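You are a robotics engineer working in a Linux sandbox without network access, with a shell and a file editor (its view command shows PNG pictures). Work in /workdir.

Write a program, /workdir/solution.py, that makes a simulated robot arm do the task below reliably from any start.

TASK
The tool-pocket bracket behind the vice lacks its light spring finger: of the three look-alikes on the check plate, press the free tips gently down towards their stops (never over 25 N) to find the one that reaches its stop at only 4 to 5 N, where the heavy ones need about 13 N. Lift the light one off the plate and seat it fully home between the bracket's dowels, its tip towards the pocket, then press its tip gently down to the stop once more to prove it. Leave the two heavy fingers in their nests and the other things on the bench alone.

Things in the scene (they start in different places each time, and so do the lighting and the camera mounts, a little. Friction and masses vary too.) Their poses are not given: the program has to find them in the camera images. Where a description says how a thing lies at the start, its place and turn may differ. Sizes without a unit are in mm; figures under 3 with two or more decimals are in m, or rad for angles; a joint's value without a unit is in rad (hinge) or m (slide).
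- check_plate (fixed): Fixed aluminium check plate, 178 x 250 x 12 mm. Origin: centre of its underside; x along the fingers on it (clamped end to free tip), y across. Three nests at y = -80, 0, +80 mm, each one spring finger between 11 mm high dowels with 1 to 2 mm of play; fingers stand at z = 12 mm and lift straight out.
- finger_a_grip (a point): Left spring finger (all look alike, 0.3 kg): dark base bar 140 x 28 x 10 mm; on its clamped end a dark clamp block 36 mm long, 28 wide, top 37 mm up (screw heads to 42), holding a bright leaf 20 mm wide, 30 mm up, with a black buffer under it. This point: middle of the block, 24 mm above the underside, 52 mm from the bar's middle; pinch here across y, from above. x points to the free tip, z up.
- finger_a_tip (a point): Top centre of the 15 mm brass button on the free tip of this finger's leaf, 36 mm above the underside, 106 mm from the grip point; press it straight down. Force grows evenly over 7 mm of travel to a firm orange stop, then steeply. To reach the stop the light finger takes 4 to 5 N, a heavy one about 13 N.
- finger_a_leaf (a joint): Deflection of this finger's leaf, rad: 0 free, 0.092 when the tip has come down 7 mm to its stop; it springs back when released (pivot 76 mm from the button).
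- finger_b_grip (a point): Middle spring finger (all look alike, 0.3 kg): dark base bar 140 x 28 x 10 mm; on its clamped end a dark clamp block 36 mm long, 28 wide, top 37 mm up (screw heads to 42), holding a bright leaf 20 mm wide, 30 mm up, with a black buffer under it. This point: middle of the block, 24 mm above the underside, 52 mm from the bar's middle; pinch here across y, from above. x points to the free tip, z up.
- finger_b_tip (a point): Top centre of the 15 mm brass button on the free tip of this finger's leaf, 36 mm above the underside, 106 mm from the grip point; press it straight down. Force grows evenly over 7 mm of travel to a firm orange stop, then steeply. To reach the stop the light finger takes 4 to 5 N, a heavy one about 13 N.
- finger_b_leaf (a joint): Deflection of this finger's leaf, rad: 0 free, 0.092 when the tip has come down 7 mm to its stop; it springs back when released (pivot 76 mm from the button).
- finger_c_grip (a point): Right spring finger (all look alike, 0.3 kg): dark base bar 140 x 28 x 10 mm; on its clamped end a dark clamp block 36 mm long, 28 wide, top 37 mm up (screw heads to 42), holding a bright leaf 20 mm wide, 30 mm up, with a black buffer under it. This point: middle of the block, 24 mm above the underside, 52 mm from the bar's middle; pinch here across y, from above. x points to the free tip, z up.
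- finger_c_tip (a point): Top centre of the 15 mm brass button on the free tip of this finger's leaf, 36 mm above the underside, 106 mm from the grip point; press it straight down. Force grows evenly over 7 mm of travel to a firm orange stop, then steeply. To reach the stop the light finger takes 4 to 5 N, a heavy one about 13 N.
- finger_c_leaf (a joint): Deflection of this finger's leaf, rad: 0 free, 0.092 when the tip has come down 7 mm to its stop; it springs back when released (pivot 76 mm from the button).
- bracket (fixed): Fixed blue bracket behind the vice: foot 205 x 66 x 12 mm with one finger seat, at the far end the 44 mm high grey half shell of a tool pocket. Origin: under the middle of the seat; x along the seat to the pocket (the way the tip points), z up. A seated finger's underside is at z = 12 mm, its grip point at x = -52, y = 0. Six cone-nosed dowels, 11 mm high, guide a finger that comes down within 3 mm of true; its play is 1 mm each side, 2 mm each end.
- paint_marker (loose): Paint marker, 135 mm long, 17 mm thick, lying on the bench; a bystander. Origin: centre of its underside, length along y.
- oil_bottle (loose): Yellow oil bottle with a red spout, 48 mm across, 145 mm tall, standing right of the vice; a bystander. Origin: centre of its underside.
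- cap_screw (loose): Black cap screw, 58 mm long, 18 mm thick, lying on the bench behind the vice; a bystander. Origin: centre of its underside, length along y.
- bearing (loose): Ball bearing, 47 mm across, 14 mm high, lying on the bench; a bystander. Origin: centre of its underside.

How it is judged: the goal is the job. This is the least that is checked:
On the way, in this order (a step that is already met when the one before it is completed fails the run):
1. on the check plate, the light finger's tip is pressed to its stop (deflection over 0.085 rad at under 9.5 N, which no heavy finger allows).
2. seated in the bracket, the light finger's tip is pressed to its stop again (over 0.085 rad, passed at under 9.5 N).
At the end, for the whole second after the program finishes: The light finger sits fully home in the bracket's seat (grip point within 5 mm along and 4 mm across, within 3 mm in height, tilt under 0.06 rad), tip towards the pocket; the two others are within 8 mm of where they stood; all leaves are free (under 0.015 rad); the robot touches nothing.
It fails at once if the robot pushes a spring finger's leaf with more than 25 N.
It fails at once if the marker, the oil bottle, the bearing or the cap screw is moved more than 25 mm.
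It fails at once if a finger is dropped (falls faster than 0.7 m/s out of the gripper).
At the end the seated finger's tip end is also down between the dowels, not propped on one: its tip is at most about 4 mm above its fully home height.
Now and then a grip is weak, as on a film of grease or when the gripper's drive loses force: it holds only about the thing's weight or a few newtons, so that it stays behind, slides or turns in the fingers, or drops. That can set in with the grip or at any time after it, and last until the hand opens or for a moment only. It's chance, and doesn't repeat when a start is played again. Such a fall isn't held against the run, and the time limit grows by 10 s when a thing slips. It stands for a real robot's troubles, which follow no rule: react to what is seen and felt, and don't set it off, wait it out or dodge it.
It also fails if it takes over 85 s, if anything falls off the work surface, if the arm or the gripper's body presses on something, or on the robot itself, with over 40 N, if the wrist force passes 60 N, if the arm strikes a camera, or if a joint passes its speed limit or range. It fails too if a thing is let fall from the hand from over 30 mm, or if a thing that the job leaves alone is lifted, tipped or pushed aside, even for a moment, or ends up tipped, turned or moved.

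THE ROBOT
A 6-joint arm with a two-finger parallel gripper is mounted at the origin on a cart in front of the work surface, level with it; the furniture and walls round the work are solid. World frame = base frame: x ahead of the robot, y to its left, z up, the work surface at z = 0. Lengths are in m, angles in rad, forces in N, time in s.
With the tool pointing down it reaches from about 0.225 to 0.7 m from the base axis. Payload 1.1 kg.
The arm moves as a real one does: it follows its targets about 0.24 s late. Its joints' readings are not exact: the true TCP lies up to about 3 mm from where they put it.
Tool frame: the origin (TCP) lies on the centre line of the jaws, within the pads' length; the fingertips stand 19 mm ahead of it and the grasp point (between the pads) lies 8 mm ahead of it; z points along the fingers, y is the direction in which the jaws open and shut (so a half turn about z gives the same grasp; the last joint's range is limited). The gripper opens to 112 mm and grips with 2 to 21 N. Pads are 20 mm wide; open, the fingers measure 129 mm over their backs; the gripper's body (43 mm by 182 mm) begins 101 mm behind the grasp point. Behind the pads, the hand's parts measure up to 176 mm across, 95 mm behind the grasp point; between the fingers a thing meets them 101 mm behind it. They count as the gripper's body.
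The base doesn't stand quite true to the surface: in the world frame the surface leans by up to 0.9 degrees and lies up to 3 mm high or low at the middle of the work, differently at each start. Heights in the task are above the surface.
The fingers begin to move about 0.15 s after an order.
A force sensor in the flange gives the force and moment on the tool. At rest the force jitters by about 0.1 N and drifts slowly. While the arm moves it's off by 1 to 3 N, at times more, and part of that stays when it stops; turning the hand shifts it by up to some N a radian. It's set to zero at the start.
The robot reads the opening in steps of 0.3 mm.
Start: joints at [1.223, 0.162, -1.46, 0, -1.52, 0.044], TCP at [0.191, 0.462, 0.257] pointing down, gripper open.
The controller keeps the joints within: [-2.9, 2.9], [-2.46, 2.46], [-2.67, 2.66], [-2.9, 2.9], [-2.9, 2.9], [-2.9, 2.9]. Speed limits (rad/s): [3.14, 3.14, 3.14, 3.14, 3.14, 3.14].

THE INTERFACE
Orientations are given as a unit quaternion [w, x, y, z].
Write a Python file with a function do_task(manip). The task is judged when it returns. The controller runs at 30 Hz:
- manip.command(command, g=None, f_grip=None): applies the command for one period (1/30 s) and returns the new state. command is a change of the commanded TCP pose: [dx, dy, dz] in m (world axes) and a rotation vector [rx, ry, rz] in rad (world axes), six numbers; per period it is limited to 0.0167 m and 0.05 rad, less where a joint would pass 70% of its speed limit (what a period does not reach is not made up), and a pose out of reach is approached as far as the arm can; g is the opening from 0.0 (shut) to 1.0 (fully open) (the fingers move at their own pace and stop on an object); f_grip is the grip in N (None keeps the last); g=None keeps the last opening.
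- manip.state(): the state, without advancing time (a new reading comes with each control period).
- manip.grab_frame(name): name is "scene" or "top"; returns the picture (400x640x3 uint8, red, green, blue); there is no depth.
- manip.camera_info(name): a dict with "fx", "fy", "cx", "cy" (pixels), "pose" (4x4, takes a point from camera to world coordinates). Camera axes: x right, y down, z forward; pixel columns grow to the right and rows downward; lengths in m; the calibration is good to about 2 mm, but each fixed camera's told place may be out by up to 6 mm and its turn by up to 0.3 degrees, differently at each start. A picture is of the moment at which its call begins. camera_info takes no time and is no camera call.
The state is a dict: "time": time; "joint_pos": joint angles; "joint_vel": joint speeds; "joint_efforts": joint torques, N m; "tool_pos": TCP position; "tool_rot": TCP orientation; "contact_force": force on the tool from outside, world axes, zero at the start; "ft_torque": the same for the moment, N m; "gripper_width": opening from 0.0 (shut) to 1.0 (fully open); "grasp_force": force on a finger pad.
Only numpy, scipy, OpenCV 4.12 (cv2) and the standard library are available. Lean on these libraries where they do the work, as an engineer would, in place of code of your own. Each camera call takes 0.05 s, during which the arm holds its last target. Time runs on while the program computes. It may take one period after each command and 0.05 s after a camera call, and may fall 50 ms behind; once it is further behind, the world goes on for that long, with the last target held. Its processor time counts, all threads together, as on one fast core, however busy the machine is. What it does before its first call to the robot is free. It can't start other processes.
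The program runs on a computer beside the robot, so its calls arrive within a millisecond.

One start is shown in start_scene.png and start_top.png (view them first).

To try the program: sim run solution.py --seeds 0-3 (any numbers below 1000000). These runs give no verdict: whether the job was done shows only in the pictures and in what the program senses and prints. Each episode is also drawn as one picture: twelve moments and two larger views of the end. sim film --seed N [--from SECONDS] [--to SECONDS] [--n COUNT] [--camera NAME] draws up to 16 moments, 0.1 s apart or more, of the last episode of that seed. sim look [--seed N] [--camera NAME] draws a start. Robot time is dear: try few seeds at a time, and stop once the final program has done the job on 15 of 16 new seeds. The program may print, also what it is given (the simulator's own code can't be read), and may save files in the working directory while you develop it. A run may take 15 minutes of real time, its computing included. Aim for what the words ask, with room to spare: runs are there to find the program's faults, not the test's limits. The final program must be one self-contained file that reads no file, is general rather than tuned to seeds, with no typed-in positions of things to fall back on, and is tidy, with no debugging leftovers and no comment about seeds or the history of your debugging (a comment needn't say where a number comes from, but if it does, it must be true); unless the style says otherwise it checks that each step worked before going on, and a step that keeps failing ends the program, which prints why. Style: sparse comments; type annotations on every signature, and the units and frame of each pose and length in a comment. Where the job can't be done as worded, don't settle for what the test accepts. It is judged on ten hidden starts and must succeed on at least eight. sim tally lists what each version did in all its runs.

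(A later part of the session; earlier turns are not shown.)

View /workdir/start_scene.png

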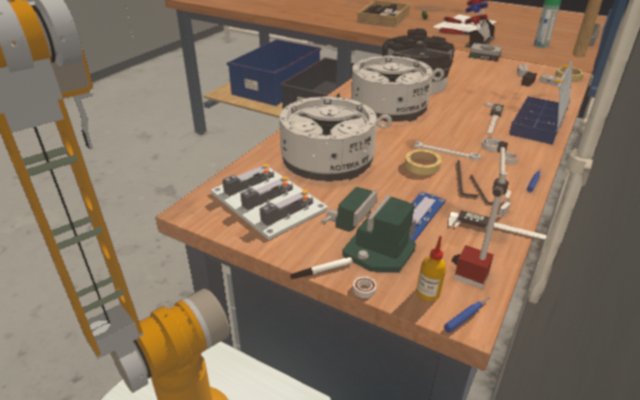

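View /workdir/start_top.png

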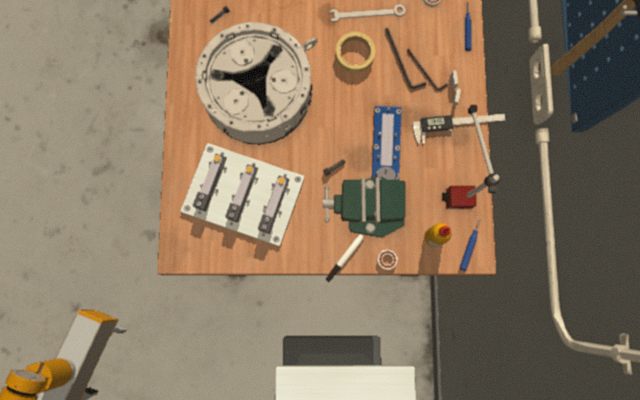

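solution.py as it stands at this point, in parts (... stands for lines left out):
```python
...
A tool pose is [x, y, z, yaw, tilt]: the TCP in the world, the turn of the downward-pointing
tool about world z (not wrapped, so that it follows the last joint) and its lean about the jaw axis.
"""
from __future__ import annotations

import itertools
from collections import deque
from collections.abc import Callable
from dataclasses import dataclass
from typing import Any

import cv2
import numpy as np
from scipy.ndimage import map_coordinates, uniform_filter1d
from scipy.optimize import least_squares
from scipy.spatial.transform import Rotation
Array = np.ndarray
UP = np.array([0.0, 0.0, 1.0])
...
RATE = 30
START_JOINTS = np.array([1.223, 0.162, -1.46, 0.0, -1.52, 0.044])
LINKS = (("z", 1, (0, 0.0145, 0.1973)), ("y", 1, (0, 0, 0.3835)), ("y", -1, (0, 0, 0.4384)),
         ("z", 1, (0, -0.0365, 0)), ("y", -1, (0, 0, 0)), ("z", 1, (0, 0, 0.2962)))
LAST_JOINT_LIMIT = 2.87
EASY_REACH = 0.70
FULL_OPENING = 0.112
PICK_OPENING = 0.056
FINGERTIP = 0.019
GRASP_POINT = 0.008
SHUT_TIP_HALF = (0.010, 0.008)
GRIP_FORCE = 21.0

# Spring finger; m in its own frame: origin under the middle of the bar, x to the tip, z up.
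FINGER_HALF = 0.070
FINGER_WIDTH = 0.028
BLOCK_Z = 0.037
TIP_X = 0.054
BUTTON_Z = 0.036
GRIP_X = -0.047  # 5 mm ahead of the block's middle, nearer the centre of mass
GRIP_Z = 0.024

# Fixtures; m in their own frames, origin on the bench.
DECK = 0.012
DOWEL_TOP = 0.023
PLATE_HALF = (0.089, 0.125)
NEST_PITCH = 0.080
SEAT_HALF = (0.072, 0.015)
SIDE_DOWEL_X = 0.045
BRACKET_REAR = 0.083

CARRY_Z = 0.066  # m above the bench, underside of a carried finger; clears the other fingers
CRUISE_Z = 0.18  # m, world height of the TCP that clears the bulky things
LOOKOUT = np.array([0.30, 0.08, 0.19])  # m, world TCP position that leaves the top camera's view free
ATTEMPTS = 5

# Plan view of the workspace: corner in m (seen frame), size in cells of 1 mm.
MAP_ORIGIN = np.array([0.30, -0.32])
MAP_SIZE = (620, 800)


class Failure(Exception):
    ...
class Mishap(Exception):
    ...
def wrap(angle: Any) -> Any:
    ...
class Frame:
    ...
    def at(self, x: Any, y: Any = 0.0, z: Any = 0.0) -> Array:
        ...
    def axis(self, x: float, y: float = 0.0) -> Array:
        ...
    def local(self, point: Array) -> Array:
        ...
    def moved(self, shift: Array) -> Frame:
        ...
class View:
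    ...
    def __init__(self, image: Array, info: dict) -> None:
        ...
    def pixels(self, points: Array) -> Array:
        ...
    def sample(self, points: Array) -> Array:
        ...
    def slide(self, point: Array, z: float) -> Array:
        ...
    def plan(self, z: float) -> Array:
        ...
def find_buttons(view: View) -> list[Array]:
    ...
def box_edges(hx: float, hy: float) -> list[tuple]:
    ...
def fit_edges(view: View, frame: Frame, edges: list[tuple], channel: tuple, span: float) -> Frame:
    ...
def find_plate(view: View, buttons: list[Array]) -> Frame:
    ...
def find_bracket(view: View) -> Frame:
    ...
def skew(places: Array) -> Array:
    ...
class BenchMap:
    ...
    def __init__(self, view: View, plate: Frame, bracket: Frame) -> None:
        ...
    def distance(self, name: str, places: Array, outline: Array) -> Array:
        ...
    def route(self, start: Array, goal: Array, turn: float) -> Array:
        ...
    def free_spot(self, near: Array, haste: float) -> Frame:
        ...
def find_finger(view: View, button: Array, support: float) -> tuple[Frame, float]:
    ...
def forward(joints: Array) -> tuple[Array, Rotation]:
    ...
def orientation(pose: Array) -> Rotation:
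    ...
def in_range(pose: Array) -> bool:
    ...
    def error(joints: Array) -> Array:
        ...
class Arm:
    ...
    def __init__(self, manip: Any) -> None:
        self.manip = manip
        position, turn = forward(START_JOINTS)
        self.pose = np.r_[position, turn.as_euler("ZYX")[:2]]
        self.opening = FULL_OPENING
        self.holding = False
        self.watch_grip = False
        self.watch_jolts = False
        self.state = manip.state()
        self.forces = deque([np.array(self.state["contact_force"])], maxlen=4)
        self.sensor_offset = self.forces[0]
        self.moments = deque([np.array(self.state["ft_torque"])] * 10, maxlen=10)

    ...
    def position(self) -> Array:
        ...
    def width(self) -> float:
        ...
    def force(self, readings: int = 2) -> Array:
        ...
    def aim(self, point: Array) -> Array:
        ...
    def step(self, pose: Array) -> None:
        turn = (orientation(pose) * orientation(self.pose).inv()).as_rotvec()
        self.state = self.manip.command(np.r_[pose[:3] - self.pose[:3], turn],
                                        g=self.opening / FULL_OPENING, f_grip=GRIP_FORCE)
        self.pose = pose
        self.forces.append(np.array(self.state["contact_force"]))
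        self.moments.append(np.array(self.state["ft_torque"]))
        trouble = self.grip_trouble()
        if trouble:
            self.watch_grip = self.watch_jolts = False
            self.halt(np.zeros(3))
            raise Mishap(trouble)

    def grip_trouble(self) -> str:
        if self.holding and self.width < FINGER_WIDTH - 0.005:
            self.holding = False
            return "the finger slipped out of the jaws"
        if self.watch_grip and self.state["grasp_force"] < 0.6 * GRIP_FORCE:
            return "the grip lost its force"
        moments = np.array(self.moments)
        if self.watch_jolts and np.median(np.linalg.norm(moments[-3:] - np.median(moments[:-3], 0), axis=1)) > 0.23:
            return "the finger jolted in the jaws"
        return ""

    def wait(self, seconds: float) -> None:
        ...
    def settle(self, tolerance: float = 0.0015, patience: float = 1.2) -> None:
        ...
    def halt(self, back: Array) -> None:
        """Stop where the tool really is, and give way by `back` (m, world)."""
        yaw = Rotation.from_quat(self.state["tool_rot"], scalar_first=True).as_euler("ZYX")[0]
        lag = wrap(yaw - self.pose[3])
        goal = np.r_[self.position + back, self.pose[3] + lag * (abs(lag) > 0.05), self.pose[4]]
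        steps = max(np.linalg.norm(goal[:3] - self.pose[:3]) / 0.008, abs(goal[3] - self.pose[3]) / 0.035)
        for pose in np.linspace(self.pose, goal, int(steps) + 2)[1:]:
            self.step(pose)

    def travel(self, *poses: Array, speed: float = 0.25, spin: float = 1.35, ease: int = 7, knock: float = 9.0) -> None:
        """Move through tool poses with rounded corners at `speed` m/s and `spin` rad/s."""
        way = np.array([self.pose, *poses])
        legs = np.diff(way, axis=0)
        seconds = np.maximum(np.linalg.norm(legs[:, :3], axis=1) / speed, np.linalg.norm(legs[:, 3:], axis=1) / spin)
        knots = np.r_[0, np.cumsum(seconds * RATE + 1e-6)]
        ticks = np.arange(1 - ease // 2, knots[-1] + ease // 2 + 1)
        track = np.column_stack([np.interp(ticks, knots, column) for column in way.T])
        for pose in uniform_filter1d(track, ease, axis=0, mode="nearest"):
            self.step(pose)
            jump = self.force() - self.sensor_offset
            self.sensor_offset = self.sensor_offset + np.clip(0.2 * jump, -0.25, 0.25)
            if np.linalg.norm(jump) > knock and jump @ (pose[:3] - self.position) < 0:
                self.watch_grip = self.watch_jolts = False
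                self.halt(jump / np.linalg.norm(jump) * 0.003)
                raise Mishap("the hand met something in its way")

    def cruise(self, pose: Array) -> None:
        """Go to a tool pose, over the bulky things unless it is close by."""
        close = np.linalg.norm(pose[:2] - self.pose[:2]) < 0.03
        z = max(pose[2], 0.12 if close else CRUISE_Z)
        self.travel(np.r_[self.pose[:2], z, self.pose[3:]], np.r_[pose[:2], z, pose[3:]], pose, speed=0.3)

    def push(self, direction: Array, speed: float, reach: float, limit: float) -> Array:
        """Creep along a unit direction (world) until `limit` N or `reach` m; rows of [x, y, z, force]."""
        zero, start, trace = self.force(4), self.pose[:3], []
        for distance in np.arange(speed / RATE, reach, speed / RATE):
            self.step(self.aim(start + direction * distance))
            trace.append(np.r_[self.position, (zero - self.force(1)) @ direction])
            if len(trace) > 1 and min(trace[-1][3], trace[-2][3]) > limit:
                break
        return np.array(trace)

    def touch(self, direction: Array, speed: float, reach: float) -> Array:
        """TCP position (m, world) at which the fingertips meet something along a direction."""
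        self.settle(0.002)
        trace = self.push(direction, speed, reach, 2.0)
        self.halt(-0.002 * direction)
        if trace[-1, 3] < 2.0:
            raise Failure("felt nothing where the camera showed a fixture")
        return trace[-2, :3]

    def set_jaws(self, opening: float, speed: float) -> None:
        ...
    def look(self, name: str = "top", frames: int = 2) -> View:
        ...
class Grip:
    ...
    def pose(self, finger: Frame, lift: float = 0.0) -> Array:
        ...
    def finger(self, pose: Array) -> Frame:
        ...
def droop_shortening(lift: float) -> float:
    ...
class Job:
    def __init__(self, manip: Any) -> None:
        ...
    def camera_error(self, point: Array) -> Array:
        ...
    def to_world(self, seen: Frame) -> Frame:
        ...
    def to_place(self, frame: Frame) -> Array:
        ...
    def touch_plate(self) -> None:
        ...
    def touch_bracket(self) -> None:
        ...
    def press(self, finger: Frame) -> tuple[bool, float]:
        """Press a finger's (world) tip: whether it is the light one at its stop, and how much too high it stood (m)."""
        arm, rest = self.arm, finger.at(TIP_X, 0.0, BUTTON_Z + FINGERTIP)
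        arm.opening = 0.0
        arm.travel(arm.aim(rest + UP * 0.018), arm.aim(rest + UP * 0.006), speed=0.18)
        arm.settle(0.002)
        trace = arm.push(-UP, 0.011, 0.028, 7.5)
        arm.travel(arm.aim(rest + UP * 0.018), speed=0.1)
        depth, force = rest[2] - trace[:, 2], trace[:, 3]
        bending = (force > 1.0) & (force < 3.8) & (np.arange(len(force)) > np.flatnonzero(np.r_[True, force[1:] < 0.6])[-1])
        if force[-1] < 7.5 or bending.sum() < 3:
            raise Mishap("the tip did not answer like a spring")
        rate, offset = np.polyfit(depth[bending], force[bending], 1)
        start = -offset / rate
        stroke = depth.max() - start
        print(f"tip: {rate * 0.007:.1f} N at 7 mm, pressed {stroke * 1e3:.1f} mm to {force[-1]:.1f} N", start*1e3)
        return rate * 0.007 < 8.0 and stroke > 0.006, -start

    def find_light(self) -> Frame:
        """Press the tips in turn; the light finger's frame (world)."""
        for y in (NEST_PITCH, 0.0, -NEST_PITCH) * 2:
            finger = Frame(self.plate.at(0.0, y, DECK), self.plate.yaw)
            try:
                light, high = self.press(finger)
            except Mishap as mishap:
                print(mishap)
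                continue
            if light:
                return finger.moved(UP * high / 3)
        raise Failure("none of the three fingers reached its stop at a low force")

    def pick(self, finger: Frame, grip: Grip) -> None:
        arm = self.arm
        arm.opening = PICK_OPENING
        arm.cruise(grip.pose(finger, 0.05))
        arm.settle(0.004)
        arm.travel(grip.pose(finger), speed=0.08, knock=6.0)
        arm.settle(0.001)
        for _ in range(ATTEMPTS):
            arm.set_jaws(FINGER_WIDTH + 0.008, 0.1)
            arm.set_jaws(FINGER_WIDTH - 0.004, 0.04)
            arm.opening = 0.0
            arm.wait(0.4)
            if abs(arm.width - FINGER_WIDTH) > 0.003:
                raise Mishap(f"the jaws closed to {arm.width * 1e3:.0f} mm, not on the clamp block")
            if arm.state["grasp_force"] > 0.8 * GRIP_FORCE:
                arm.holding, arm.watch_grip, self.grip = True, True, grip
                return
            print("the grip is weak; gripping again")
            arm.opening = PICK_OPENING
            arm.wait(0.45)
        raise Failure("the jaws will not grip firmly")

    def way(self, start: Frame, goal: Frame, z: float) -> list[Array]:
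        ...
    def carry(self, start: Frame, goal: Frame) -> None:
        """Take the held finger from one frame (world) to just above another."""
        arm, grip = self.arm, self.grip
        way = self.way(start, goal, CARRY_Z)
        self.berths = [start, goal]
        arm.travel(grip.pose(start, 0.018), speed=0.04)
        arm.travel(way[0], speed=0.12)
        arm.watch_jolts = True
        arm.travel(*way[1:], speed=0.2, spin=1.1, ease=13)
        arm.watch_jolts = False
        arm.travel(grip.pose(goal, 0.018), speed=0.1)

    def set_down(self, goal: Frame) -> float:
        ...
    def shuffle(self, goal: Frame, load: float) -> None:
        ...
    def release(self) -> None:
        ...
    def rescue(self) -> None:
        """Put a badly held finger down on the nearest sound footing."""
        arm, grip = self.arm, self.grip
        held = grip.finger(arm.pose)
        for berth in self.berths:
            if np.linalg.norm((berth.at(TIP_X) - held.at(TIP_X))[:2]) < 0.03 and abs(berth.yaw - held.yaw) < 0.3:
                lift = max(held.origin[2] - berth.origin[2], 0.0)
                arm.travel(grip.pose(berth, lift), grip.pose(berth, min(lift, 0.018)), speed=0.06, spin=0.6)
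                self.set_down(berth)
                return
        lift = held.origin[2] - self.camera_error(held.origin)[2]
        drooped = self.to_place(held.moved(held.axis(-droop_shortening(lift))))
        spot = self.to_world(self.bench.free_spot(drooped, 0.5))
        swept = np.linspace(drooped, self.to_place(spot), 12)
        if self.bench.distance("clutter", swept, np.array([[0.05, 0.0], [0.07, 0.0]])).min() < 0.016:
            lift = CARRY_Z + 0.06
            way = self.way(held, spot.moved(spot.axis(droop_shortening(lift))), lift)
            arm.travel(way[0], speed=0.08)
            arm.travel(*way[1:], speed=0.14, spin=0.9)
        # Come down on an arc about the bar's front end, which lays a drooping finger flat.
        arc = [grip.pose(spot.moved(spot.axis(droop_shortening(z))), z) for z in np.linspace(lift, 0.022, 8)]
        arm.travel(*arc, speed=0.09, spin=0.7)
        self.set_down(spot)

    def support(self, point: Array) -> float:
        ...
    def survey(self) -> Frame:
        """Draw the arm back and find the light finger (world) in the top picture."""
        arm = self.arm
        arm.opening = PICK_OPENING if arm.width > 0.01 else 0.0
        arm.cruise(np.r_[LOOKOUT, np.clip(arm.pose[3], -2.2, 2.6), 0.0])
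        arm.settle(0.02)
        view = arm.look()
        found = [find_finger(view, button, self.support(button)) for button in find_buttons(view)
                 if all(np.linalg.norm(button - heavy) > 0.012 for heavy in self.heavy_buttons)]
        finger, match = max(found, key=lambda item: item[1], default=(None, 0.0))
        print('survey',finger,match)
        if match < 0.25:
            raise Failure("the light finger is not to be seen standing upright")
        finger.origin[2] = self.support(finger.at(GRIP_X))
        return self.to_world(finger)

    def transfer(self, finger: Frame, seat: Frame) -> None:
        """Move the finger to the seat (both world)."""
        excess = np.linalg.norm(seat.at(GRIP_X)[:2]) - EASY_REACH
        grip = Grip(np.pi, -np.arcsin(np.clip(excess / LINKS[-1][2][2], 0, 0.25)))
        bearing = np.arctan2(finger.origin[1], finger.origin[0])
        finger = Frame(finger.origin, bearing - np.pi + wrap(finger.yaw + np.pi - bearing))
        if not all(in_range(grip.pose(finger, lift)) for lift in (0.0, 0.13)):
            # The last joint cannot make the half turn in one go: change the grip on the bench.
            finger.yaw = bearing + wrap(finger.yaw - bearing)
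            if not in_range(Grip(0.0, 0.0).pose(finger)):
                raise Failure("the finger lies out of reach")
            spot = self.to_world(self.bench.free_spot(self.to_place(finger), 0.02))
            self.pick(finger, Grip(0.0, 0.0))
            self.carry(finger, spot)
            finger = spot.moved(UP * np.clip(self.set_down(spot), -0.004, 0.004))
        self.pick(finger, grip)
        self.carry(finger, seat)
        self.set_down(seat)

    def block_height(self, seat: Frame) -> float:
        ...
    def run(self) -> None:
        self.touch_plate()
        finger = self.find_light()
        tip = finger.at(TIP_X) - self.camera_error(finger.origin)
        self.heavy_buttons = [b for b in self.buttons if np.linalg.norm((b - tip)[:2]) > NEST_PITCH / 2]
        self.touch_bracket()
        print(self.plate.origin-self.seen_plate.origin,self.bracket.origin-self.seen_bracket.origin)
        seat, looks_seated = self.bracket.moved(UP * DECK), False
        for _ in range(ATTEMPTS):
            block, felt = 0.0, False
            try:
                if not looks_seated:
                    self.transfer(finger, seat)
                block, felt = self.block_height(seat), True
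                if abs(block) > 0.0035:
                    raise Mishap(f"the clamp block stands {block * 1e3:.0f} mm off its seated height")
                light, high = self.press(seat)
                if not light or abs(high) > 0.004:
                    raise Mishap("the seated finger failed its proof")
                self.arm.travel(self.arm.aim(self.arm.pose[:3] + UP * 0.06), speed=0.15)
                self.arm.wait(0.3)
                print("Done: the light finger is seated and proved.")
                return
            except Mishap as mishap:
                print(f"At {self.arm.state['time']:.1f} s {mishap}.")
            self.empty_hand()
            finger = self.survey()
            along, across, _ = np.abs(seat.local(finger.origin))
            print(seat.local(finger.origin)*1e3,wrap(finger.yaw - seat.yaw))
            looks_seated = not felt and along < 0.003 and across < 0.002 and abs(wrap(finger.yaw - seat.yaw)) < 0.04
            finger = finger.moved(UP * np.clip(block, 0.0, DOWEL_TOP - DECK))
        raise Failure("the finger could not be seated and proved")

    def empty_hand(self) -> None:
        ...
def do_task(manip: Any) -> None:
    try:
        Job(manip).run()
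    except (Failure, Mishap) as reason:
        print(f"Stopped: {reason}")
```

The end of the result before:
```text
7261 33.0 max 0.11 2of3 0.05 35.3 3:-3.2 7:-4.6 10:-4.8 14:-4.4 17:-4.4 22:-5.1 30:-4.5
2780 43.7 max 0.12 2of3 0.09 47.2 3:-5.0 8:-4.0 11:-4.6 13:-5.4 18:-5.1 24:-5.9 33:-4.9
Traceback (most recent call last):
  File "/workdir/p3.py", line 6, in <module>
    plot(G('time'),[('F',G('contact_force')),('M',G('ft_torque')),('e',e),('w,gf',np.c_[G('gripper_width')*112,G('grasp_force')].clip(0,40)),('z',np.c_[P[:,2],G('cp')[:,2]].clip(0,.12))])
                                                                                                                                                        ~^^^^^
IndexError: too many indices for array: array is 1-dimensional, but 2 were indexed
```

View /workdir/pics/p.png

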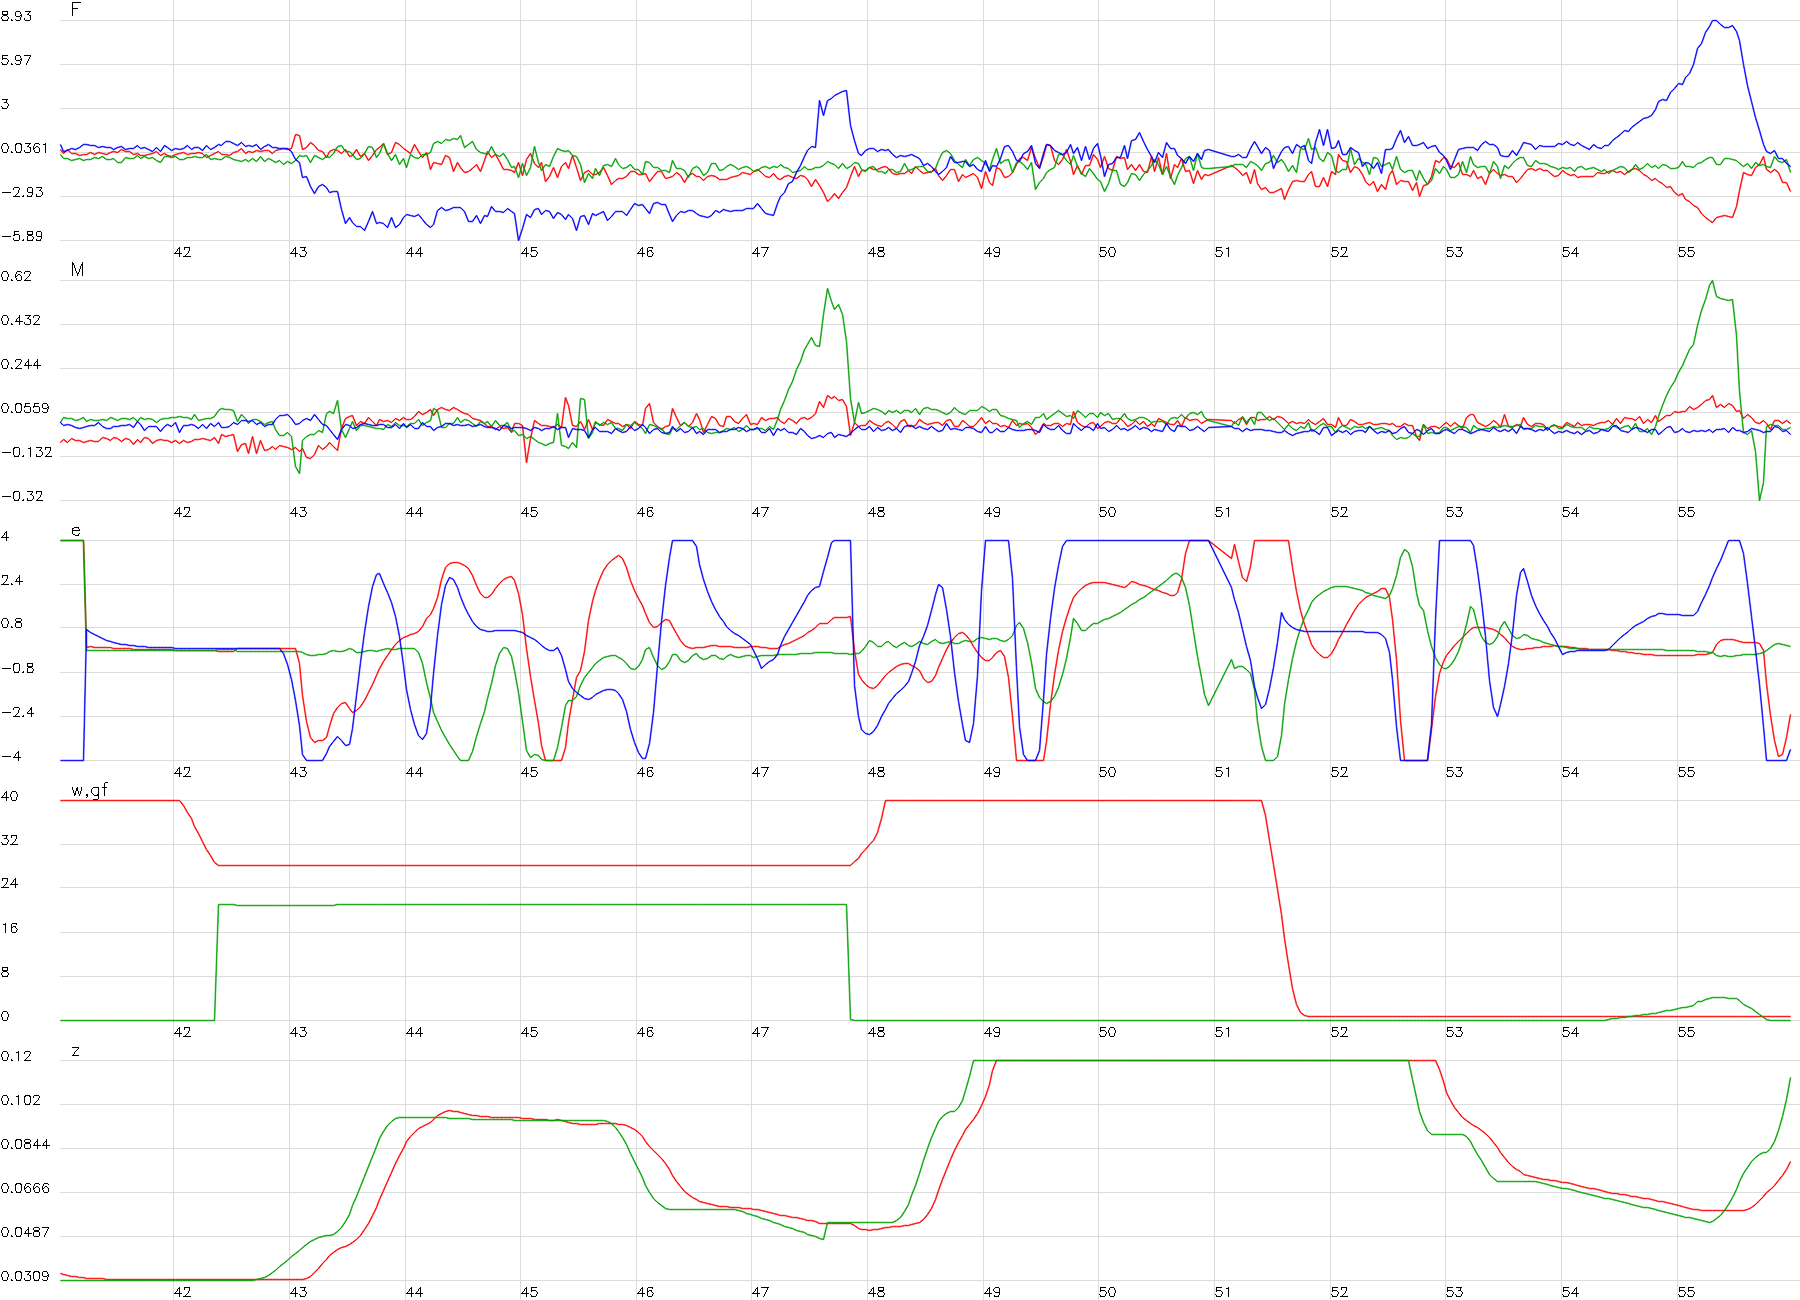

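```bash
cd /workdir; python3 - <<'E'
import re
s=open('solution.py').read()
def rep(a,b):
    global s
    assert s.count(a)==1,a
    s=s.replace(a,b)
rep("from collections.abc import Callable\n","")
rep('''            self.step(pose)
            jump =''','''            heading = pose[:3] - self.pose[:3]
            self.step(pose)
            jump =''')
rep("jump @ (pose[:3] - self.position) < 0:\n                self.watch_grip = self.watch_jolts = False","jump @ heading < -1e-6:\n                self.watch_grip = False")
rep("        self.watch_jolts = False\n        self.state","        self.jolt_floor = 0.0  # m, world TCP height above which a held finger should touch nothing\n        self.state")
rep("            self.watch_grip = self.watch_jolts = False\n","            self.watch_grip = False\n")
rep('''        if self.watch_jolts and np.median(np.linalg.norm(moments[-3:] - np.median(moments[:-3], 0), axis=1)) > 0.23:
''','''        jolt = np.median(np.linalg.norm(moments[-3:] - np.median(moments[:-3], 0), axis=1))
        if self.watch_grip and self.position[2] > self.jolt_floor and jolt > JOLT:
''')
rep("GRIP_FORCE = 21.0\n","GRIP_FORCE = 21.0\nJOLT = 0.23  # N m, sudden change of the wrist moment that betrays a slip\n")
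rep("        arm.watch_jolts = True\n","")
rep("        arm.watch_jolts = False\n","")
rep("        self.berths = [start, goal]\n","        self.berths = [start, goal]\n        arm.jolt_floor = max(grip.pose(start)[2], grip.pose(goal)[2]) + 0.03\n")
rep("[:2]) < 0.03 and abs(berth.yaw - held.yaw) < 0.3","[:2]) < 0.05 and abs(berth.yaw - held.yaw) < 0.45")
rep("reach: float, limit: float) -> Array:","reach: float, limit: float, rigid: bool = False) -> Array:")
rep('''until `limit` N or `reach` m; rows of [x, y, z, force]."""''','''until `limit` N or `reach` m; rows of [x, y, z, force].

        With `rigid` the tool must also have stalled, so that a wandering force reading is not taken for contact.
        """''')
rep('''            if len(trace) > 1 and min(trace[-1][3], trace[-2][3]) > limit:
                break
''','''            if len(trace) > 1 and min(trace[-1][3], trace[-2][3]) > limit:
                stalled = (trace[-1] - trace[-2])[:3] @ direction < 0.6 * speed / RATE
                if stalled or not rigid or trace[-1][3] > 3 * limit:
                    break
''')
rep("self.push(direction, speed, reach, 2.0)","self.push(direction, speed, reach, 2.0, rigid=True)")
s=re.sub(r"\n *print\('(seat|shuffled|block|survey)'.*","",s)
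s=re.sub(r"\n *print\((self\.plate\.origin|seat\.local).*","",s)
rep("if match < 0.25","if match < 0.2")
i=s.index("        trace = arm.push(-UP, 0.011");j=s.index("    def find_light")
s=s[:i]+'''        trace = arm.push(-UP, 0.011, 0.028, PRESS_FORCE)
        arm.travel(arm.aim(rest + UP * 0.018), speed=0.1)
        depth, force = rest[2] - trace[:, 2], trace[:, 3]
        loaded = np.arange(len(force)) > np.flatnonzero(np.r_[True, force[1:] < 0.6])[-1]
        bending = loaded & (force > 1.0) & (force < 3.8)
        if force[-1] < PRESS_FORCE or bending.sum() < 3:
            raise Mishap("the tip did not answer like a spring")
        stiffness, offset = np.polyfit(depth[bending], force[bending], 1)
        first_touch = -offset / stiffness
        stroke = depth.max() - first_touch
        print(f"Tip pressed {stroke * 1e3:.1f} mm by {force[-1]:.1f} N; {stiffness * TRAVEL:.1f} N would reach the stop.")
        return stiffness * TRAVEL < 8.5 and stroke > TRAVEL - 0.001, -first_touch

'''+s[j:]
rep("BLOCK_Z = 0.037\n","BLOCK_Z = 0.037\nTRAVEL = 0.007\nPRESS_FORCE = 7.5  # N; holds the light tip on its stop and a heavy one well short of it\n")
rep('''                print(mishap)
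                continue''','''                print(f"On the plate, {mishap}.")
                continue''')
rep('print("the grip is weak; gripping again")','print("The grip is weak; gripping again.")')
rep('''            finger = spot.moved(UP * np.clip(self.set_down(spot), -0.004, 0.004))
''','''            high = self.set_down(spot)
            if abs(high) > 0.007:
                raise Mishap("the finger did not come to rest where it should")
            finger = spot.moved(UP * (high - 0.001))
''')
rep("block, felt = 0.0, False","block = high = 0.0")
rep("block, felt = self.block_height(seat), True","block = self.block_height(seat)")
rep("if abs(block) > 0.0035:","if abs(block) > LEVEL:")
rep("abs(high) > 0.004:\n                    raise Mishap(\"the seated","abs(high - 0.001) > LEVEL:\n                    raise Mishap(\"the seated")
rep("            looks_seated = not felt and along < 0.003 and across < 0.002 and abs(wrap(finger.yaw - seat.yaw)) < 0.04\n",
"""            looks_seated = (max(block, high) < LEVEL and along < 0.003 and across < 0.002
                            and abs(wrap(finger.yaw - seat.yaw)) < 0.04)
""")
rep("ATTEMPTS = 5","LEVEL = 0.004  # m; an end that stands higher than this over home is propped on a dowel\nATTEMPTS = 4")
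rep("stiffness * TRAVEL < 8.5 and stroke > TRAVEL - 0.001, -first_touch","stiffness * TRAVEL < 8.5 and stroke > TRAVEL - 0.001, -first_touch")
rep("abs(high - 0.001) > LEVEL","abs(high) > LEVEL")
rep('print(f"Stopped: {reason}")','print(f"Stopped: {reason}.")')
open('solution.py','w').write(s)
E
sed -n '/^# -* moving/,$p' solution.py; awk 'length>120' solution.py | wc -l
```

```text
# ---------------------------------------------------------------- moving


def forward(joints: Array) -> tuple[Array, Rotation]:
    """TCP position (m, world) and orientation."""
    position, turn = np.zeros(3), Rotation.identity()
    for angle, (axis, sign, link) in zip(joints, LINKS):
        turn = turn * Rotation.from_euler(axis, sign * angle)
        position = position + turn.apply(link)
    return position, turn * Rotation.from_euler("z", np.pi)


def orientation(pose: Array) -> Rotation:
    return Rotation.from_euler("ZYX", [pose[3], pose[4], np.pi])


def in_range(pose: Array) -> bool:
    """Whether the arm can take this tool pose (world) within the last joint's range."""
    target = orientation(pose).inv()

    def error(joints: Array) -> Array:
        position, turn = forward(joints)
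        return np.r_[position - pose[:3], (turn * target).as_rotvec()]

    bearing = np.arctan2(pose[1], pose[0])
    fit = least_squares(error, [bearing, 0.6, -1.3, 0.0, -1.3, bearing - pose[3]], method="lm", xtol=1e-4)
    return fit.cost < 1e-7 and abs(fit.x[5]) < LAST_JOINT_LIMIT


class Arm:
    """Keeps the commanded tool pose (world) and watches for knocks and for a lost grip."""

    def __init__(self, manip: Any) -> None:
        self.manip = manip
        position, turn = forward(START_JOINTS)
        self.pose = np.r_[position, turn.as_euler("ZYX")[:2]]
        self.opening = FULL_OPENING
        self.holding = False
        self.watch_grip = False
        self.jolt_floor = 0.0  # m, world TCP height above which a held finger should touch nothing
        self.state = manip.state()
        self.forces = deque([np.array(self.state["contact_force"])], maxlen=4)
        self.sensor_offset = self.forces[0]
        self.moments = deque([np.array(self.state["ft_torque"])] * 10, maxlen=10)

    @property
    def position(self) -> Array:
        return np.array(self.state["tool_pos"])

    @property
    def width(self) -> float:
        return self.state["gripper_width"] * FULL_OPENING

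    def force(self, readings: int = 2) -> Array:
        return np.mean(list(self.forces)[-readings:], 0)

    def aim(self, point: Array) -> Array:
        """The tool pose at this point (m, world) with the present orientation."""
        return np.r_[point, self.pose[3:]]

    def step(self, pose: Array) -> None:
        turn = (orientation(pose) * orientation(self.pose).inv()).as_rotvec()
        self.state = self.manip.command(np.r_[pose[:3] - self.pose[:3], turn],
                                        g=self.opening / FULL_OPENING, f_grip=GRIP_FORCE)
        self.pose = pose
        self.forces.append(np.array(self.state["contact_force"]))
        self.moments.append(np.array(self.state["ft_torque"]))
        trouble = self.grip_trouble()
        if trouble:
            self.watch_grip = False
            self.halt(np.zeros(3))
            raise Mishap(trouble)

    def grip_trouble(self) -> str:
        if self.holding and self.width < FINGER_WIDTH - 0.005:
            self.holding = False
            return "the finger slipped out of the jaws"
        if self.watch_grip and self.state["grasp_force"] < 0.6 * GRIP_FORCE:
            return "the grip lost its force"
        moments = np.array(self.moments)
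        jolt = np.median(np.linalg.norm(moments[-3:] - np.median(moments[:-3], 0), axis=1))
        if self.watch_grip and self.position[2] > self.jolt_floor and jolt > JOLT:
            return "the finger jolted in the jaws"
        return ""

    def wait(self, seconds: float) -> None:
        for _ in range(round(seconds * RATE)):
            self.step(self.pose)

    def settle(self, tolerance: float = 0.0015, patience: float = 1.2) -> None:
        for _ in range(round(patience * RATE)):
            before = self.position
            self.step(self.pose)
            if max(np.linalg.norm(self.position - self.pose[:3]), 4 * np.linalg.norm(self.position - before)) < tolerance:
                return

    def halt(self, back: Array) -> None:
        """Stop where the tool really is, and give way by `back` (m, world)."""
        yaw = Rotation.from_quat(self.state["tool_rot"], scalar_first=True).as_euler("ZYX")[0]
        lag = wrap(yaw - self.pose[3])
        goal = np.r_[self.position + back, self.pose[3] + lag * (abs(lag) > 0.05), self.pose[4]]
        steps = max(np.linalg.norm(goal[:3] - self.pose[:3]) / 0.008, abs(goal[3] - self.pose[3]) / 0.035)
        for pose in np.linspace(self.pose, goal, int(steps) + 2)[1:]:
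            self.step(pose)

    def travel(self, *poses: Array, speed: float = 0.25, spin: float = 1.35, ease: int = 7, knock: float = 9.0) -> None:
        """Move through tool poses with rounded corners at `speed` m/s and `spin` rad/s."""
        way = np.array([self.pose, *poses])
        legs = np.diff(way, axis=0)
        seconds = np.maximum(np.linalg.norm(legs[:, :3], axis=1) / speed, np.linalg.norm(legs[:, 3:], axis=1) / spin)
        knots = np.r_[0, np.cumsum(seconds * RATE + 1e-6)]
        ticks = np.arange(1 - ease // 2, knots[-1] + ease // 2 + 1)
        track = np.column_stack([np.interp(ticks, knots, column) for column in way.T])
        for pose in uniform_filter1d(track, ease, axis=0, mode="nearest"):
            heading = pose[:3] - self.pose[:3]
            self.step(pose)
            jump = self.force() - self.sensor_offset
            self.sensor_offset = self.sensor_offset + np.clip(0.2 * jump, -0.25, 0.25)
            if np.linalg.norm(jump) > knock and jump @ heading < -1e-6:
                self.watch_grip = False
                self.halt(jump / np.linalg.norm(jump) * 0.003)
                raise Mishap("the hand met something in its way")

    def cruise(self, pose: Array) -> None:
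        """Go to a tool pose, over the bulky things unless it is close by."""
        close = np.linalg.norm(pose[:2] - self.pose[:2]) < 0.03
        z = max(pose[2], 0.12 if close else CRUISE_Z)
        self.travel(np.r_[self.pose[:2], z, self.pose[3:]], np.r_[pose[:2], z, pose[3:]], pose, speed=0.3)

    def push(self, direction: Array, speed: float, reach: float, limit: float, rigid: bool = False) -> Array:
        """Creep along a unit direction (world) until `limit` N or `reach` m; rows of [x, y, z, force].

        With `rigid` the tool must also have stalled, so that a wandering force reading is not taken for contact.
        """
        zero, start, trace = self.force(4), self.pose[:3], []
        for distance in np.arange(speed / RATE, reach, speed / RATE):
            self.step(self.aim(start + direction * distance))
            trace.append(np.r_[self.position, (zero - self.force(1)) @ direction])
            if len(trace) > 1 and min(trace[-1][3], trace[-2][3]) > limit:
                stalled = (trace[-1] - trace[-2])[:3] @ direction < 0.6 * speed / RATE
                if stalled or not rigid or trace[-1][3] > 3 * limit:
                    break
        return np.array(trace)

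    def touch(self, direction: Array, speed: float, reach: float) -> Array:
        """TCP position (m, world) at which the fingertips meet something along a direction."""
        self.settle(0.002)
        trace = self.push(direction, speed, reach, 2.0, rigid=True)
        self.halt(-0.002 * direction)
        if trace[-1, 3] < 2.0:
            raise Failure("felt nothing where the camera showed a fixture")
        return trace[-2, :3]

    def set_jaws(self, opening: float, speed: float) -> None:
        """Take the jaws to an opening (m) at `speed` m/s."""
        start = self.width
        for self.opening in np.linspace(start, opening, int(abs(opening - start) / speed * RATE) + 2):
            self.step(self.pose)

    def look(self, name: str = "top", frames: int = 2) -> View:
        return View(np.mean([self.manip.grab_frame(name) for _ in range(frames)], 0), self.manip.camera_info(name))


# ---------------------------------------------------------------- the job


@dataclass
class Grip:
    """How the hand holds the finger: tool yaw less finger yaw, and the tool's tilt (rad)."""

    turn: float
    tilt: float

    def pose(self, finger: Frame, lift: float = 0.0) -> Array:
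        """Tool pose (world) for a finger frame (world) raised by `lift` m."""
        pose = np.r_[finger.at(GRIP_X, 0.0, GRIP_Z + lift), finger.yaw + self.turn, self.tilt]
        pose[:3] -= orientation(pose).apply([0.0, 0.0, GRASP_POINT])
        return pose

    def finger(self, pose: Array) -> Frame:
        """The finger frame (world) held at a tool pose."""
        frame = Frame(pose[:3] + orientation(pose).apply([0.0, 0.0, GRASP_POINT]), pose[3] - self.turn)
        return Frame(frame.at(-GRIP_X, 0.0, -GRIP_Z), frame.yaw)


def droop_shortening(lift: float) -> float:
    """How much shorter (m) a finger raised by `lift` m is from above when its front end hangs to the ground."""
    ahead = FINGER_HALF - GRIP_X
    return ahead - np.sqrt(max(ahead ** 2 + GRIP_Z ** 2 - (GRIP_Z + lift) ** 2, 0.04 ** 2))


class Job:
    def __init__(self, manip: Any) -> None:
        self.arm = Arm(manip)
        view = self.arm.look(frames=3)
        self.buttons = find_buttons(view)
        self.seen_plate = find_plate(view, self.buttons)
        self.seen_bracket = find_bracket(view)
        self.seen_bracket.yaw = wrap(self.seen_bracket.yaw - np.pi) - np.pi
        self.bench = BenchMap(view, self.seen_plate, self.seen_bracket)
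        self.plate, self.bracket = self.seen_plate, self.seen_bracket
        self.heavy_buttons: list[Array] = []
        self.berths: list[Frame] = []
        self.grip = Grip(0.0, 0.0)

    def camera_error(self, point: Array) -> Array:
        """World less seen position (m) near a point, blended from the two touched fixtures."""
        line = self.seen_bracket.origin - self.seen_plate.origin
        share = np.clip((point - self.seen_plate.origin) @ line / (line @ line), 0, 1)
        return ((1 - share) * (self.plate.origin - self.seen_plate.origin)
                + share * (self.bracket.origin - self.seen_bracket.origin))

    def to_world(self, seen: Frame) -> Frame:
        return seen.moved(self.camera_error(seen.origin))

    def to_place(self, frame: Frame) -> Array:
        return np.r_[(frame.origin - self.camera_error(frame.origin))[:2], frame.yaw]

    def touch_plate(self) -> None:
        """Correct the plate's frame by touching its top, its rear edge and its left edge."""
        arm, plate = self.arm, self.plate
        lane, deck = NEST_PITCH / 2, DECK + FINGERTIP
        arm.opening = 0.0
        arm.travel(np.r_[plate.at(-0.072, lane, 0.11), plate.yaw, 0.0], speed=0.3)
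        arm.travel(arm.aim(plate.at(-0.072, lane, deck + 0.013)), speed=0.15)
        plate = plate.moved(UP * (arm.touch(-UP, 0.02, 0.035)[2] - deck))
        rear, left = -PLATE_HALF[0] - SHUT_TIP_HALF[0], PLATE_HALF[1] + SHUT_TIP_HALF[1]
        low = deck - 0.006
        arm.travel(*(arm.aim(plate.at(x, lane, z)) for x, z in
                     ((-0.075, deck + 0.008), (rear - 0.018, deck + 0.008), (rear - 0.018, low))), speed=0.12)
        plate = plate.moved(plate.axis(plate.local(arm.touch(plate.axis(1), 0.02, 0.045))[0] - rear))
        arm.travel(*(arm.aim(plate.at(x, y, z)) for x, y, z in
                     ((rear - 0.012, lane, low + 0.004), (rear - 0.012, left + 0.022, low + 0.004),
                      (-0.06, left + 0.018, low))), speed=0.2)
        self.plate = plate.moved(plate.axis(0, plate.local(arm.touch(plate.axis(0, -1), 0.02, 0.045))[1] - left))
        arm.travel(arm.aim(arm.pose[:3] + plate.axis(0, 0.004) + UP * 0.065), speed=0.2)

    def touch_bracket(self) -> None:
        """Correct the bracket's frame by touching its seat, a side dowel and the front dowel."""
        arm = self.arm
        bracket = self.seen_bracket.moved(self.plate.origin - self.seen_plate.origin)
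        deck = DECK + FINGERTIP
        arm.cruise(np.r_[bracket.at(SIDE_DOWEL_X, 0.0, 0.09), bracket.yaw + np.pi, 0.0])
        arm.travel(arm.aim(bracket.at(SIDE_DOWEL_X, 0.0, deck + 0.013)), speed=0.12)
        bracket = bracket.moved(UP * (arm.touch(-UP, 0.018, 0.035)[2] - bracket.origin[2] - deck))
        side, front = SEAT_HALF[1] - SHUT_TIP_HALF[1], SEAT_HALF[0] - SHUT_TIP_HALF[0] + 0.0006
        # Joint friction swallows a small lift, so rise well clear and come down again.
        arm.travel(*(arm.aim(bracket.at(SIDE_DOWEL_X, 0.0, deck + z)) for z in (0.012, 0.0025)), speed=0.04, ease=3)
        bracket = bracket.moved(bracket.axis(0, bracket.local(arm.touch(bracket.axis(0, 1), 0.012, 0.025))[1] - side))
        arm.travel(arm.aim(bracket.at(front - 0.008, 0.0, deck + 0.0025)), speed=0.05)
        bracket = bracket.moved(bracket.axis(bracket.local(arm.touch(bracket.axis(1), 0.012, 0.025))[0] - front))
        if np.linalg.norm((bracket.origin - self.seen_bracket.origin) - (self.plate.origin - self.seen_plate.origin)) > 0.013:
            raise Failure("the bracket is not felt where it is seen")
        self.bracket = bracket
        arm.travel(arm.aim(bracket.at(SIDE_DOWEL_X, 0.0, 0.06)), speed=0.12)

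    def press(self, finger: Frame) -> tuple[bool, float]:
        """Press a finger's (world) tip: whether it is the light one at its stop, and how much too high it stood (m)."""
        arm, rest = self.arm, finger.at(TIP_X, 0.0, BUTTON_Z + FINGERTIP)
        arm.opening = 0.0
        arm.travel(arm.aim(rest + UP * 0.018), arm.aim(rest + UP * 0.006), speed=0.18)
        arm.settle(0.002)
        trace = arm.push(-UP, 0.011, 0.028, PRESS_FORCE)
        arm.travel(arm.aim(rest + UP * 0.018), speed=0.1)
        depth, force = rest[2] - trace[:, 2], trace[:, 3]
        loaded = np.arange(len(force)) > np.flatnonzero(np.r_[True, force[1:] < 0.6])[-1]
        bending = loaded & (force > 1.0) & (force < 3.8)
        if force[-1] < PRESS_FORCE or bending.sum() < 3:
            raise Mishap("the tip did not answer like a spring")
        stiffness, offset = np.polyfit(depth[bending], force[bending], 1)
        first_touch = -offset / stiffness
        stroke = depth.max() - first_touch
        print(f"Tip pressed {stroke * 1e3:.1f} mm by {force[-1]:.1f} N; {stiffness * TRAVEL:.1f} N would reach the stop.")
        return stiffness * TRAVEL < 8.5 and stroke > TRAVEL - 0.001, -first_touch

    def find_light(self) -> Frame:
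        """Press the tips in turn; the light finger's frame (world)."""
        for y in (NEST_PITCH, 0.0, -NEST_PITCH) * 2:
            finger = Frame(self.plate.at(0.0, y, DECK), self.plate.yaw)
            try:
                light, high = self.press(finger)
            except Mishap as mishap:
                print(f"On the plate, {mishap}.")
                continue
            if light:
                return finger.moved(UP * high / 3)
        raise Failure("none of the three fingers reached its stop at a low force")

    def pick(self, finger: Frame, grip: Grip) -> None:
        arm = self.arm
        arm.opening = PICK_OPENING
        arm.cruise(grip.pose(finger, 0.05))
        arm.settle(0.004)
        arm.travel(grip.pose(finger), speed=0.08, knock=6.0)
        arm.settle(0.001)
        for _ in range(ATTEMPTS):
            arm.set_jaws(FINGER_WIDTH + 0.008, 0.1)
            arm.set_jaws(FINGER_WIDTH - 0.004, 0.04)
            arm.opening = 0.0
            arm.wait(0.4)
            if abs(arm.width - FINGER_WIDTH) > 0.003:
                raise Mishap(f"the jaws closed to {arm.width * 1e3:.0f} mm, not on the clamp block")
            if arm.state["grasp_force"] > 0.8 * GRIP_FORCE:
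                arm.holding, arm.watch_grip, self.grip = True, True, grip
                return
            print("The grip is weak; gripping again.")
            arm.opening = PICK_OPENING
            arm.wait(0.45)
        raise Failure("the jaws will not grip firmly")

    def way(self, start: Frame, goal: Frame, z: float) -> list[Array]:
        """Tool poses (world) that take the held finger from above one frame to above another, z m over the bench."""
        places = self.bench.route(self.to_place(start), self.to_place(goal), self.grip.turn)
        return [self.grip.pose(self.to_world(Frame(np.array([x, y, z]), yaw))) for x, y, yaw in places]

    def carry(self, start: Frame, goal: Frame) -> None:
        """Take the held finger from one frame (world) to just above another."""
        arm, grip = self.arm, self.grip
        way = self.way(start, goal, CARRY_Z)
        self.berths = [start, goal]
        arm.jolt_floor = max(grip.pose(start)[2], grip.pose(goal)[2]) + 0.03
        arm.travel(grip.pose(start, 0.018), speed=0.04)
        arm.travel(way[0], speed=0.12)
        arm.travel(*way[1:], speed=0.2, spin=1.1, ease=13)
        arm.travel(grip.pose(goal, 0.018), speed=0.1)

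    def set_down(self, goal: Frame) -> float:
        """Lower the held finger on to a frame (world) and let go; how far above it (m) it came to rest."""
        arm, home = self.arm, self.grip.pose(goal)
        arm.watch_grip = False
        arm.settle(0.001)
        unloaded = arm.force(4)[2]
        arm.push(-UP, 0.016, arm.pose[2] - home[2] + 0.025, 6.0)
        if self.support(goal.origin) and arm.position[2] - home[2] > 0.005:
            self.shuffle(goal, unloaded + 7.0)
        high = arm.position[2] - home[2]
        arm.halt(np.zeros(3))
        self.release()
        return high

    def shuffle(self, goal: Frame, load: float) -> None:
        """Work the finger to and fro off a dowel's nose, keeping the sensor's upward reading at `load` N."""
        arm, centre = self.arm, self.arm.pose[:3].copy()
        for along in np.interp(np.arange(70), [0, 12, 20, 44, 52, 64], [0, 0.007, 0.007, -0.007, -0.007, 0]):
            centre[2] += np.clip((arm.force()[2] - load) * 1e-4, -0.0006, 0.0006)
            arm.step(arm.aim(centre + goal.axis(along)))

    def release(self) -> None:
        arm = self.arm
        arm.holding = False
        arm.set_jaws(arm.width + 0.006, 0.03)
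        arm.opening = PICK_OPENING
        arm.wait(0.3)
        arm.travel(arm.aim(arm.pose[:3] + UP * 0.05), speed=0.15)

    def rescue(self) -> None:
        """Put a badly held finger down on the nearest sound footing."""
        arm, grip = self.arm, self.grip
        held = grip.finger(arm.pose)
        for berth in self.berths:
            if np.linalg.norm((berth.at(TIP_X) - held.at(TIP_X))[:2]) < 0.05 and abs(berth.yaw - held.yaw) < 0.45:
                lift = max(held.origin[2] - berth.origin[2], 0.0)
                arm.travel(grip.pose(berth, lift), grip.pose(berth, min(lift, 0.018)), speed=0.06, spin=0.6)
                self.set_down(berth)
                return
        lift = held.origin[2] - self.camera_error(held.origin)[2]
        drooped = self.to_place(held.moved(held.axis(-droop_shortening(lift))))
        spot = self.to_world(self.bench.free_spot(drooped, 0.5))
        swept = np.linspace(drooped, self.to_place(spot), 12)
        if self.bench.distance("clutter", swept, np.array([[0.05, 0.0], [0.07, 0.0]])).min() < 0.016:
            lift = CARRY_Z + 0.06
            way = self.way(held, spot.moved(spot.axis(droop_shortening(lift))), lift)
            arm.travel(way[0], speed=0.08)
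            arm.travel(*way[1:], speed=0.14, spin=0.9)
        # Come down on an arc about the bar's front end, which lays a drooping finger flat.
        arc = [grip.pose(spot.moved(spot.axis(droop_shortening(z))), z) for z in np.linspace(lift, 0.022, 8)]
        arm.travel(*arc, speed=0.09, spin=0.7)
        self.set_down(spot)

    def support(self, point: Array) -> float:
        """Height (m) of the footing under a seen point: a fixture's deck or the bench."""
        on_plate = np.all(np.abs(self.seen_plate.local(point)[:2]) < PLATE_HALF)
        on_bracket = np.all(np.abs(self.seen_bracket.local(point)[:2] - (0.02, 0.0)) < (0.103, 0.04))
        return DECK * (on_plate or on_bracket)

    def survey(self) -> Frame:
        """Draw the arm back and find the light finger (world) in the top picture."""
        arm = self.arm
        arm.opening = PICK_OPENING if arm.width > 0.01 else 0.0
        arm.cruise(np.r_[LOOKOUT, np.clip(arm.pose[3], -2.2, 2.6), 0.0])
        arm.settle(0.02)
        view = arm.look()
        found = [find_finger(view, button, self.support(button)) for button in find_buttons(view)
                 if all(np.linalg.norm(button - heavy) > 0.012 for heavy in self.heavy_buttons)]
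        finger, match = max(found, key=lambda item: item[1], default=(None, 0.0))
        if match < 0.2:
            raise Failure("the light finger is not to be seen standing upright")
        finger.origin[2] = self.support(finger.at(GRIP_X))
        return self.to_world(finger)

    def transfer(self, finger: Frame, seat: Frame) -> None:
        """Move the finger to the seat (both world)."""
        excess = np.linalg.norm(seat.at(GRIP_X)[:2]) - EASY_REACH
        grip = Grip(np.pi, -np.arcsin(np.clip(excess / LINKS[-1][2][2], 0, 0.25)))
        bearing = np.arctan2(finger.origin[1], finger.origin[0])
        finger = Frame(finger.origin, bearing - np.pi + wrap(finger.yaw + np.pi - bearing))
        if not all(in_range(grip.pose(finger, lift)) for lift in (0.0, 0.13)):
            # The last joint cannot make the half turn in one go: change the grip on the bench.
            finger.yaw = bearing + wrap(finger.yaw - bearing)
            if not in_range(Grip(0.0, 0.0).pose(finger)):
                raise Failure("the finger lies out of reach")
            spot = self.to_world(self.bench.free_spot(self.to_place(finger), 0.02))
            self.pick(finger, Grip(0.0, 0.0))
            self.carry(finger, spot)
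            high = self.set_down(spot)
            if abs(high) > 0.007:
                raise Mishap("the finger did not come to rest where it should")
            finger = spot.moved(UP * (high - 0.001))
        self.pick(finger, grip)
        self.carry(finger, seat)
        self.set_down(seat)

    def block_height(self, seat: Frame) -> float:
        """Bear on the clamp block in the seat (world); how far above home (m) it stays."""
        arm, rest = self.arm, seat.at(GRIP_X + 0.004, 0.0, BLOCK_Z + FINGERTIP)
        arm.opening = 0.0
        over = np.r_[rest + UP * 0.022, seat.yaw + np.pi, 0.0]
        if np.linalg.norm(over[:2] - arm.pose[:2]) > 0.05:
            arm.cruise(over)
        else:
            arm.travel(over, speed=0.1, spin=0.5)
        arm.settle(0.003)
        high = arm.push(-UP, 0.025, 0.04, 4.0)[-1, 2] - rest[2]
        arm.halt(UP * 0.002)
        arm.travel(arm.aim(rest + UP * 0.022), speed=0.1)
        return high

    def run(self) -> None:
        self.touch_plate()
        finger = self.find_light()
        tip = finger.at(TIP_X) - self.camera_error(finger.origin)
        self.heavy_buttons = [b for b in self.buttons if np.linalg.norm((b - tip)[:2]) > NEST_PITCH / 2]
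        self.touch_bracket()
        seat, looks_seated = self.bracket.moved(UP * DECK), False
        for _ in range(ATTEMPTS):
            block = high = 0.0
            try:
                if not looks_seated:
                    self.transfer(finger, seat)
                block = self.block_height(seat)
                if abs(block) > LEVEL:
                    raise Mishap(f"the clamp block stands {block * 1e3:.0f} mm off its seated height")
                light, high = self.press(seat)
                if not light or abs(high) > LEVEL:
                    raise Mishap("the seated finger failed its proof")
                self.arm.travel(self.arm.aim(self.arm.pose[:3] + UP * 0.06), speed=0.15)
                self.arm.wait(0.3)
                print("Done: the light finger is seated and proved.")
                return
            except Mishap as mishap:
                print(f"At {self.arm.state['time']:.1f} s {mishap}.")
            self.empty_hand()
            finger = self.survey()
            along, across, _ = np.abs(seat.local(finger.origin))
            looks_seated = (max(block, high) < LEVEL and along < 0.003 and across < 0.002
                            and abs(wrap(finger.yaw - seat.yaw)) < 0.04)
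            finger = finger.moved(UP * np.clip(block, 0.0, DOWEL_TOP - DECK))
        raise Failure("the finger could not be seated and proved")

    def empty_hand(self) -> None:
        for _ in range(3):
            try:
                if self.arm.holding:
                    self.rescue()
                elif self.arm.opening == 0.0 and self.arm.width > 0.01:
                    self.release()
                return
            except Mishap as mishap:
                print(f"While putting the finger down, {mishap}.")
        if self.arm.holding:
            raise Failure("the finger cannot be put down")


def do_task(manip: Any) -> None:
    try:
        Job(manip).run()
    except (Failure, Mishap) as reason:
        print(f"Stopped: {reason}.")
3
```

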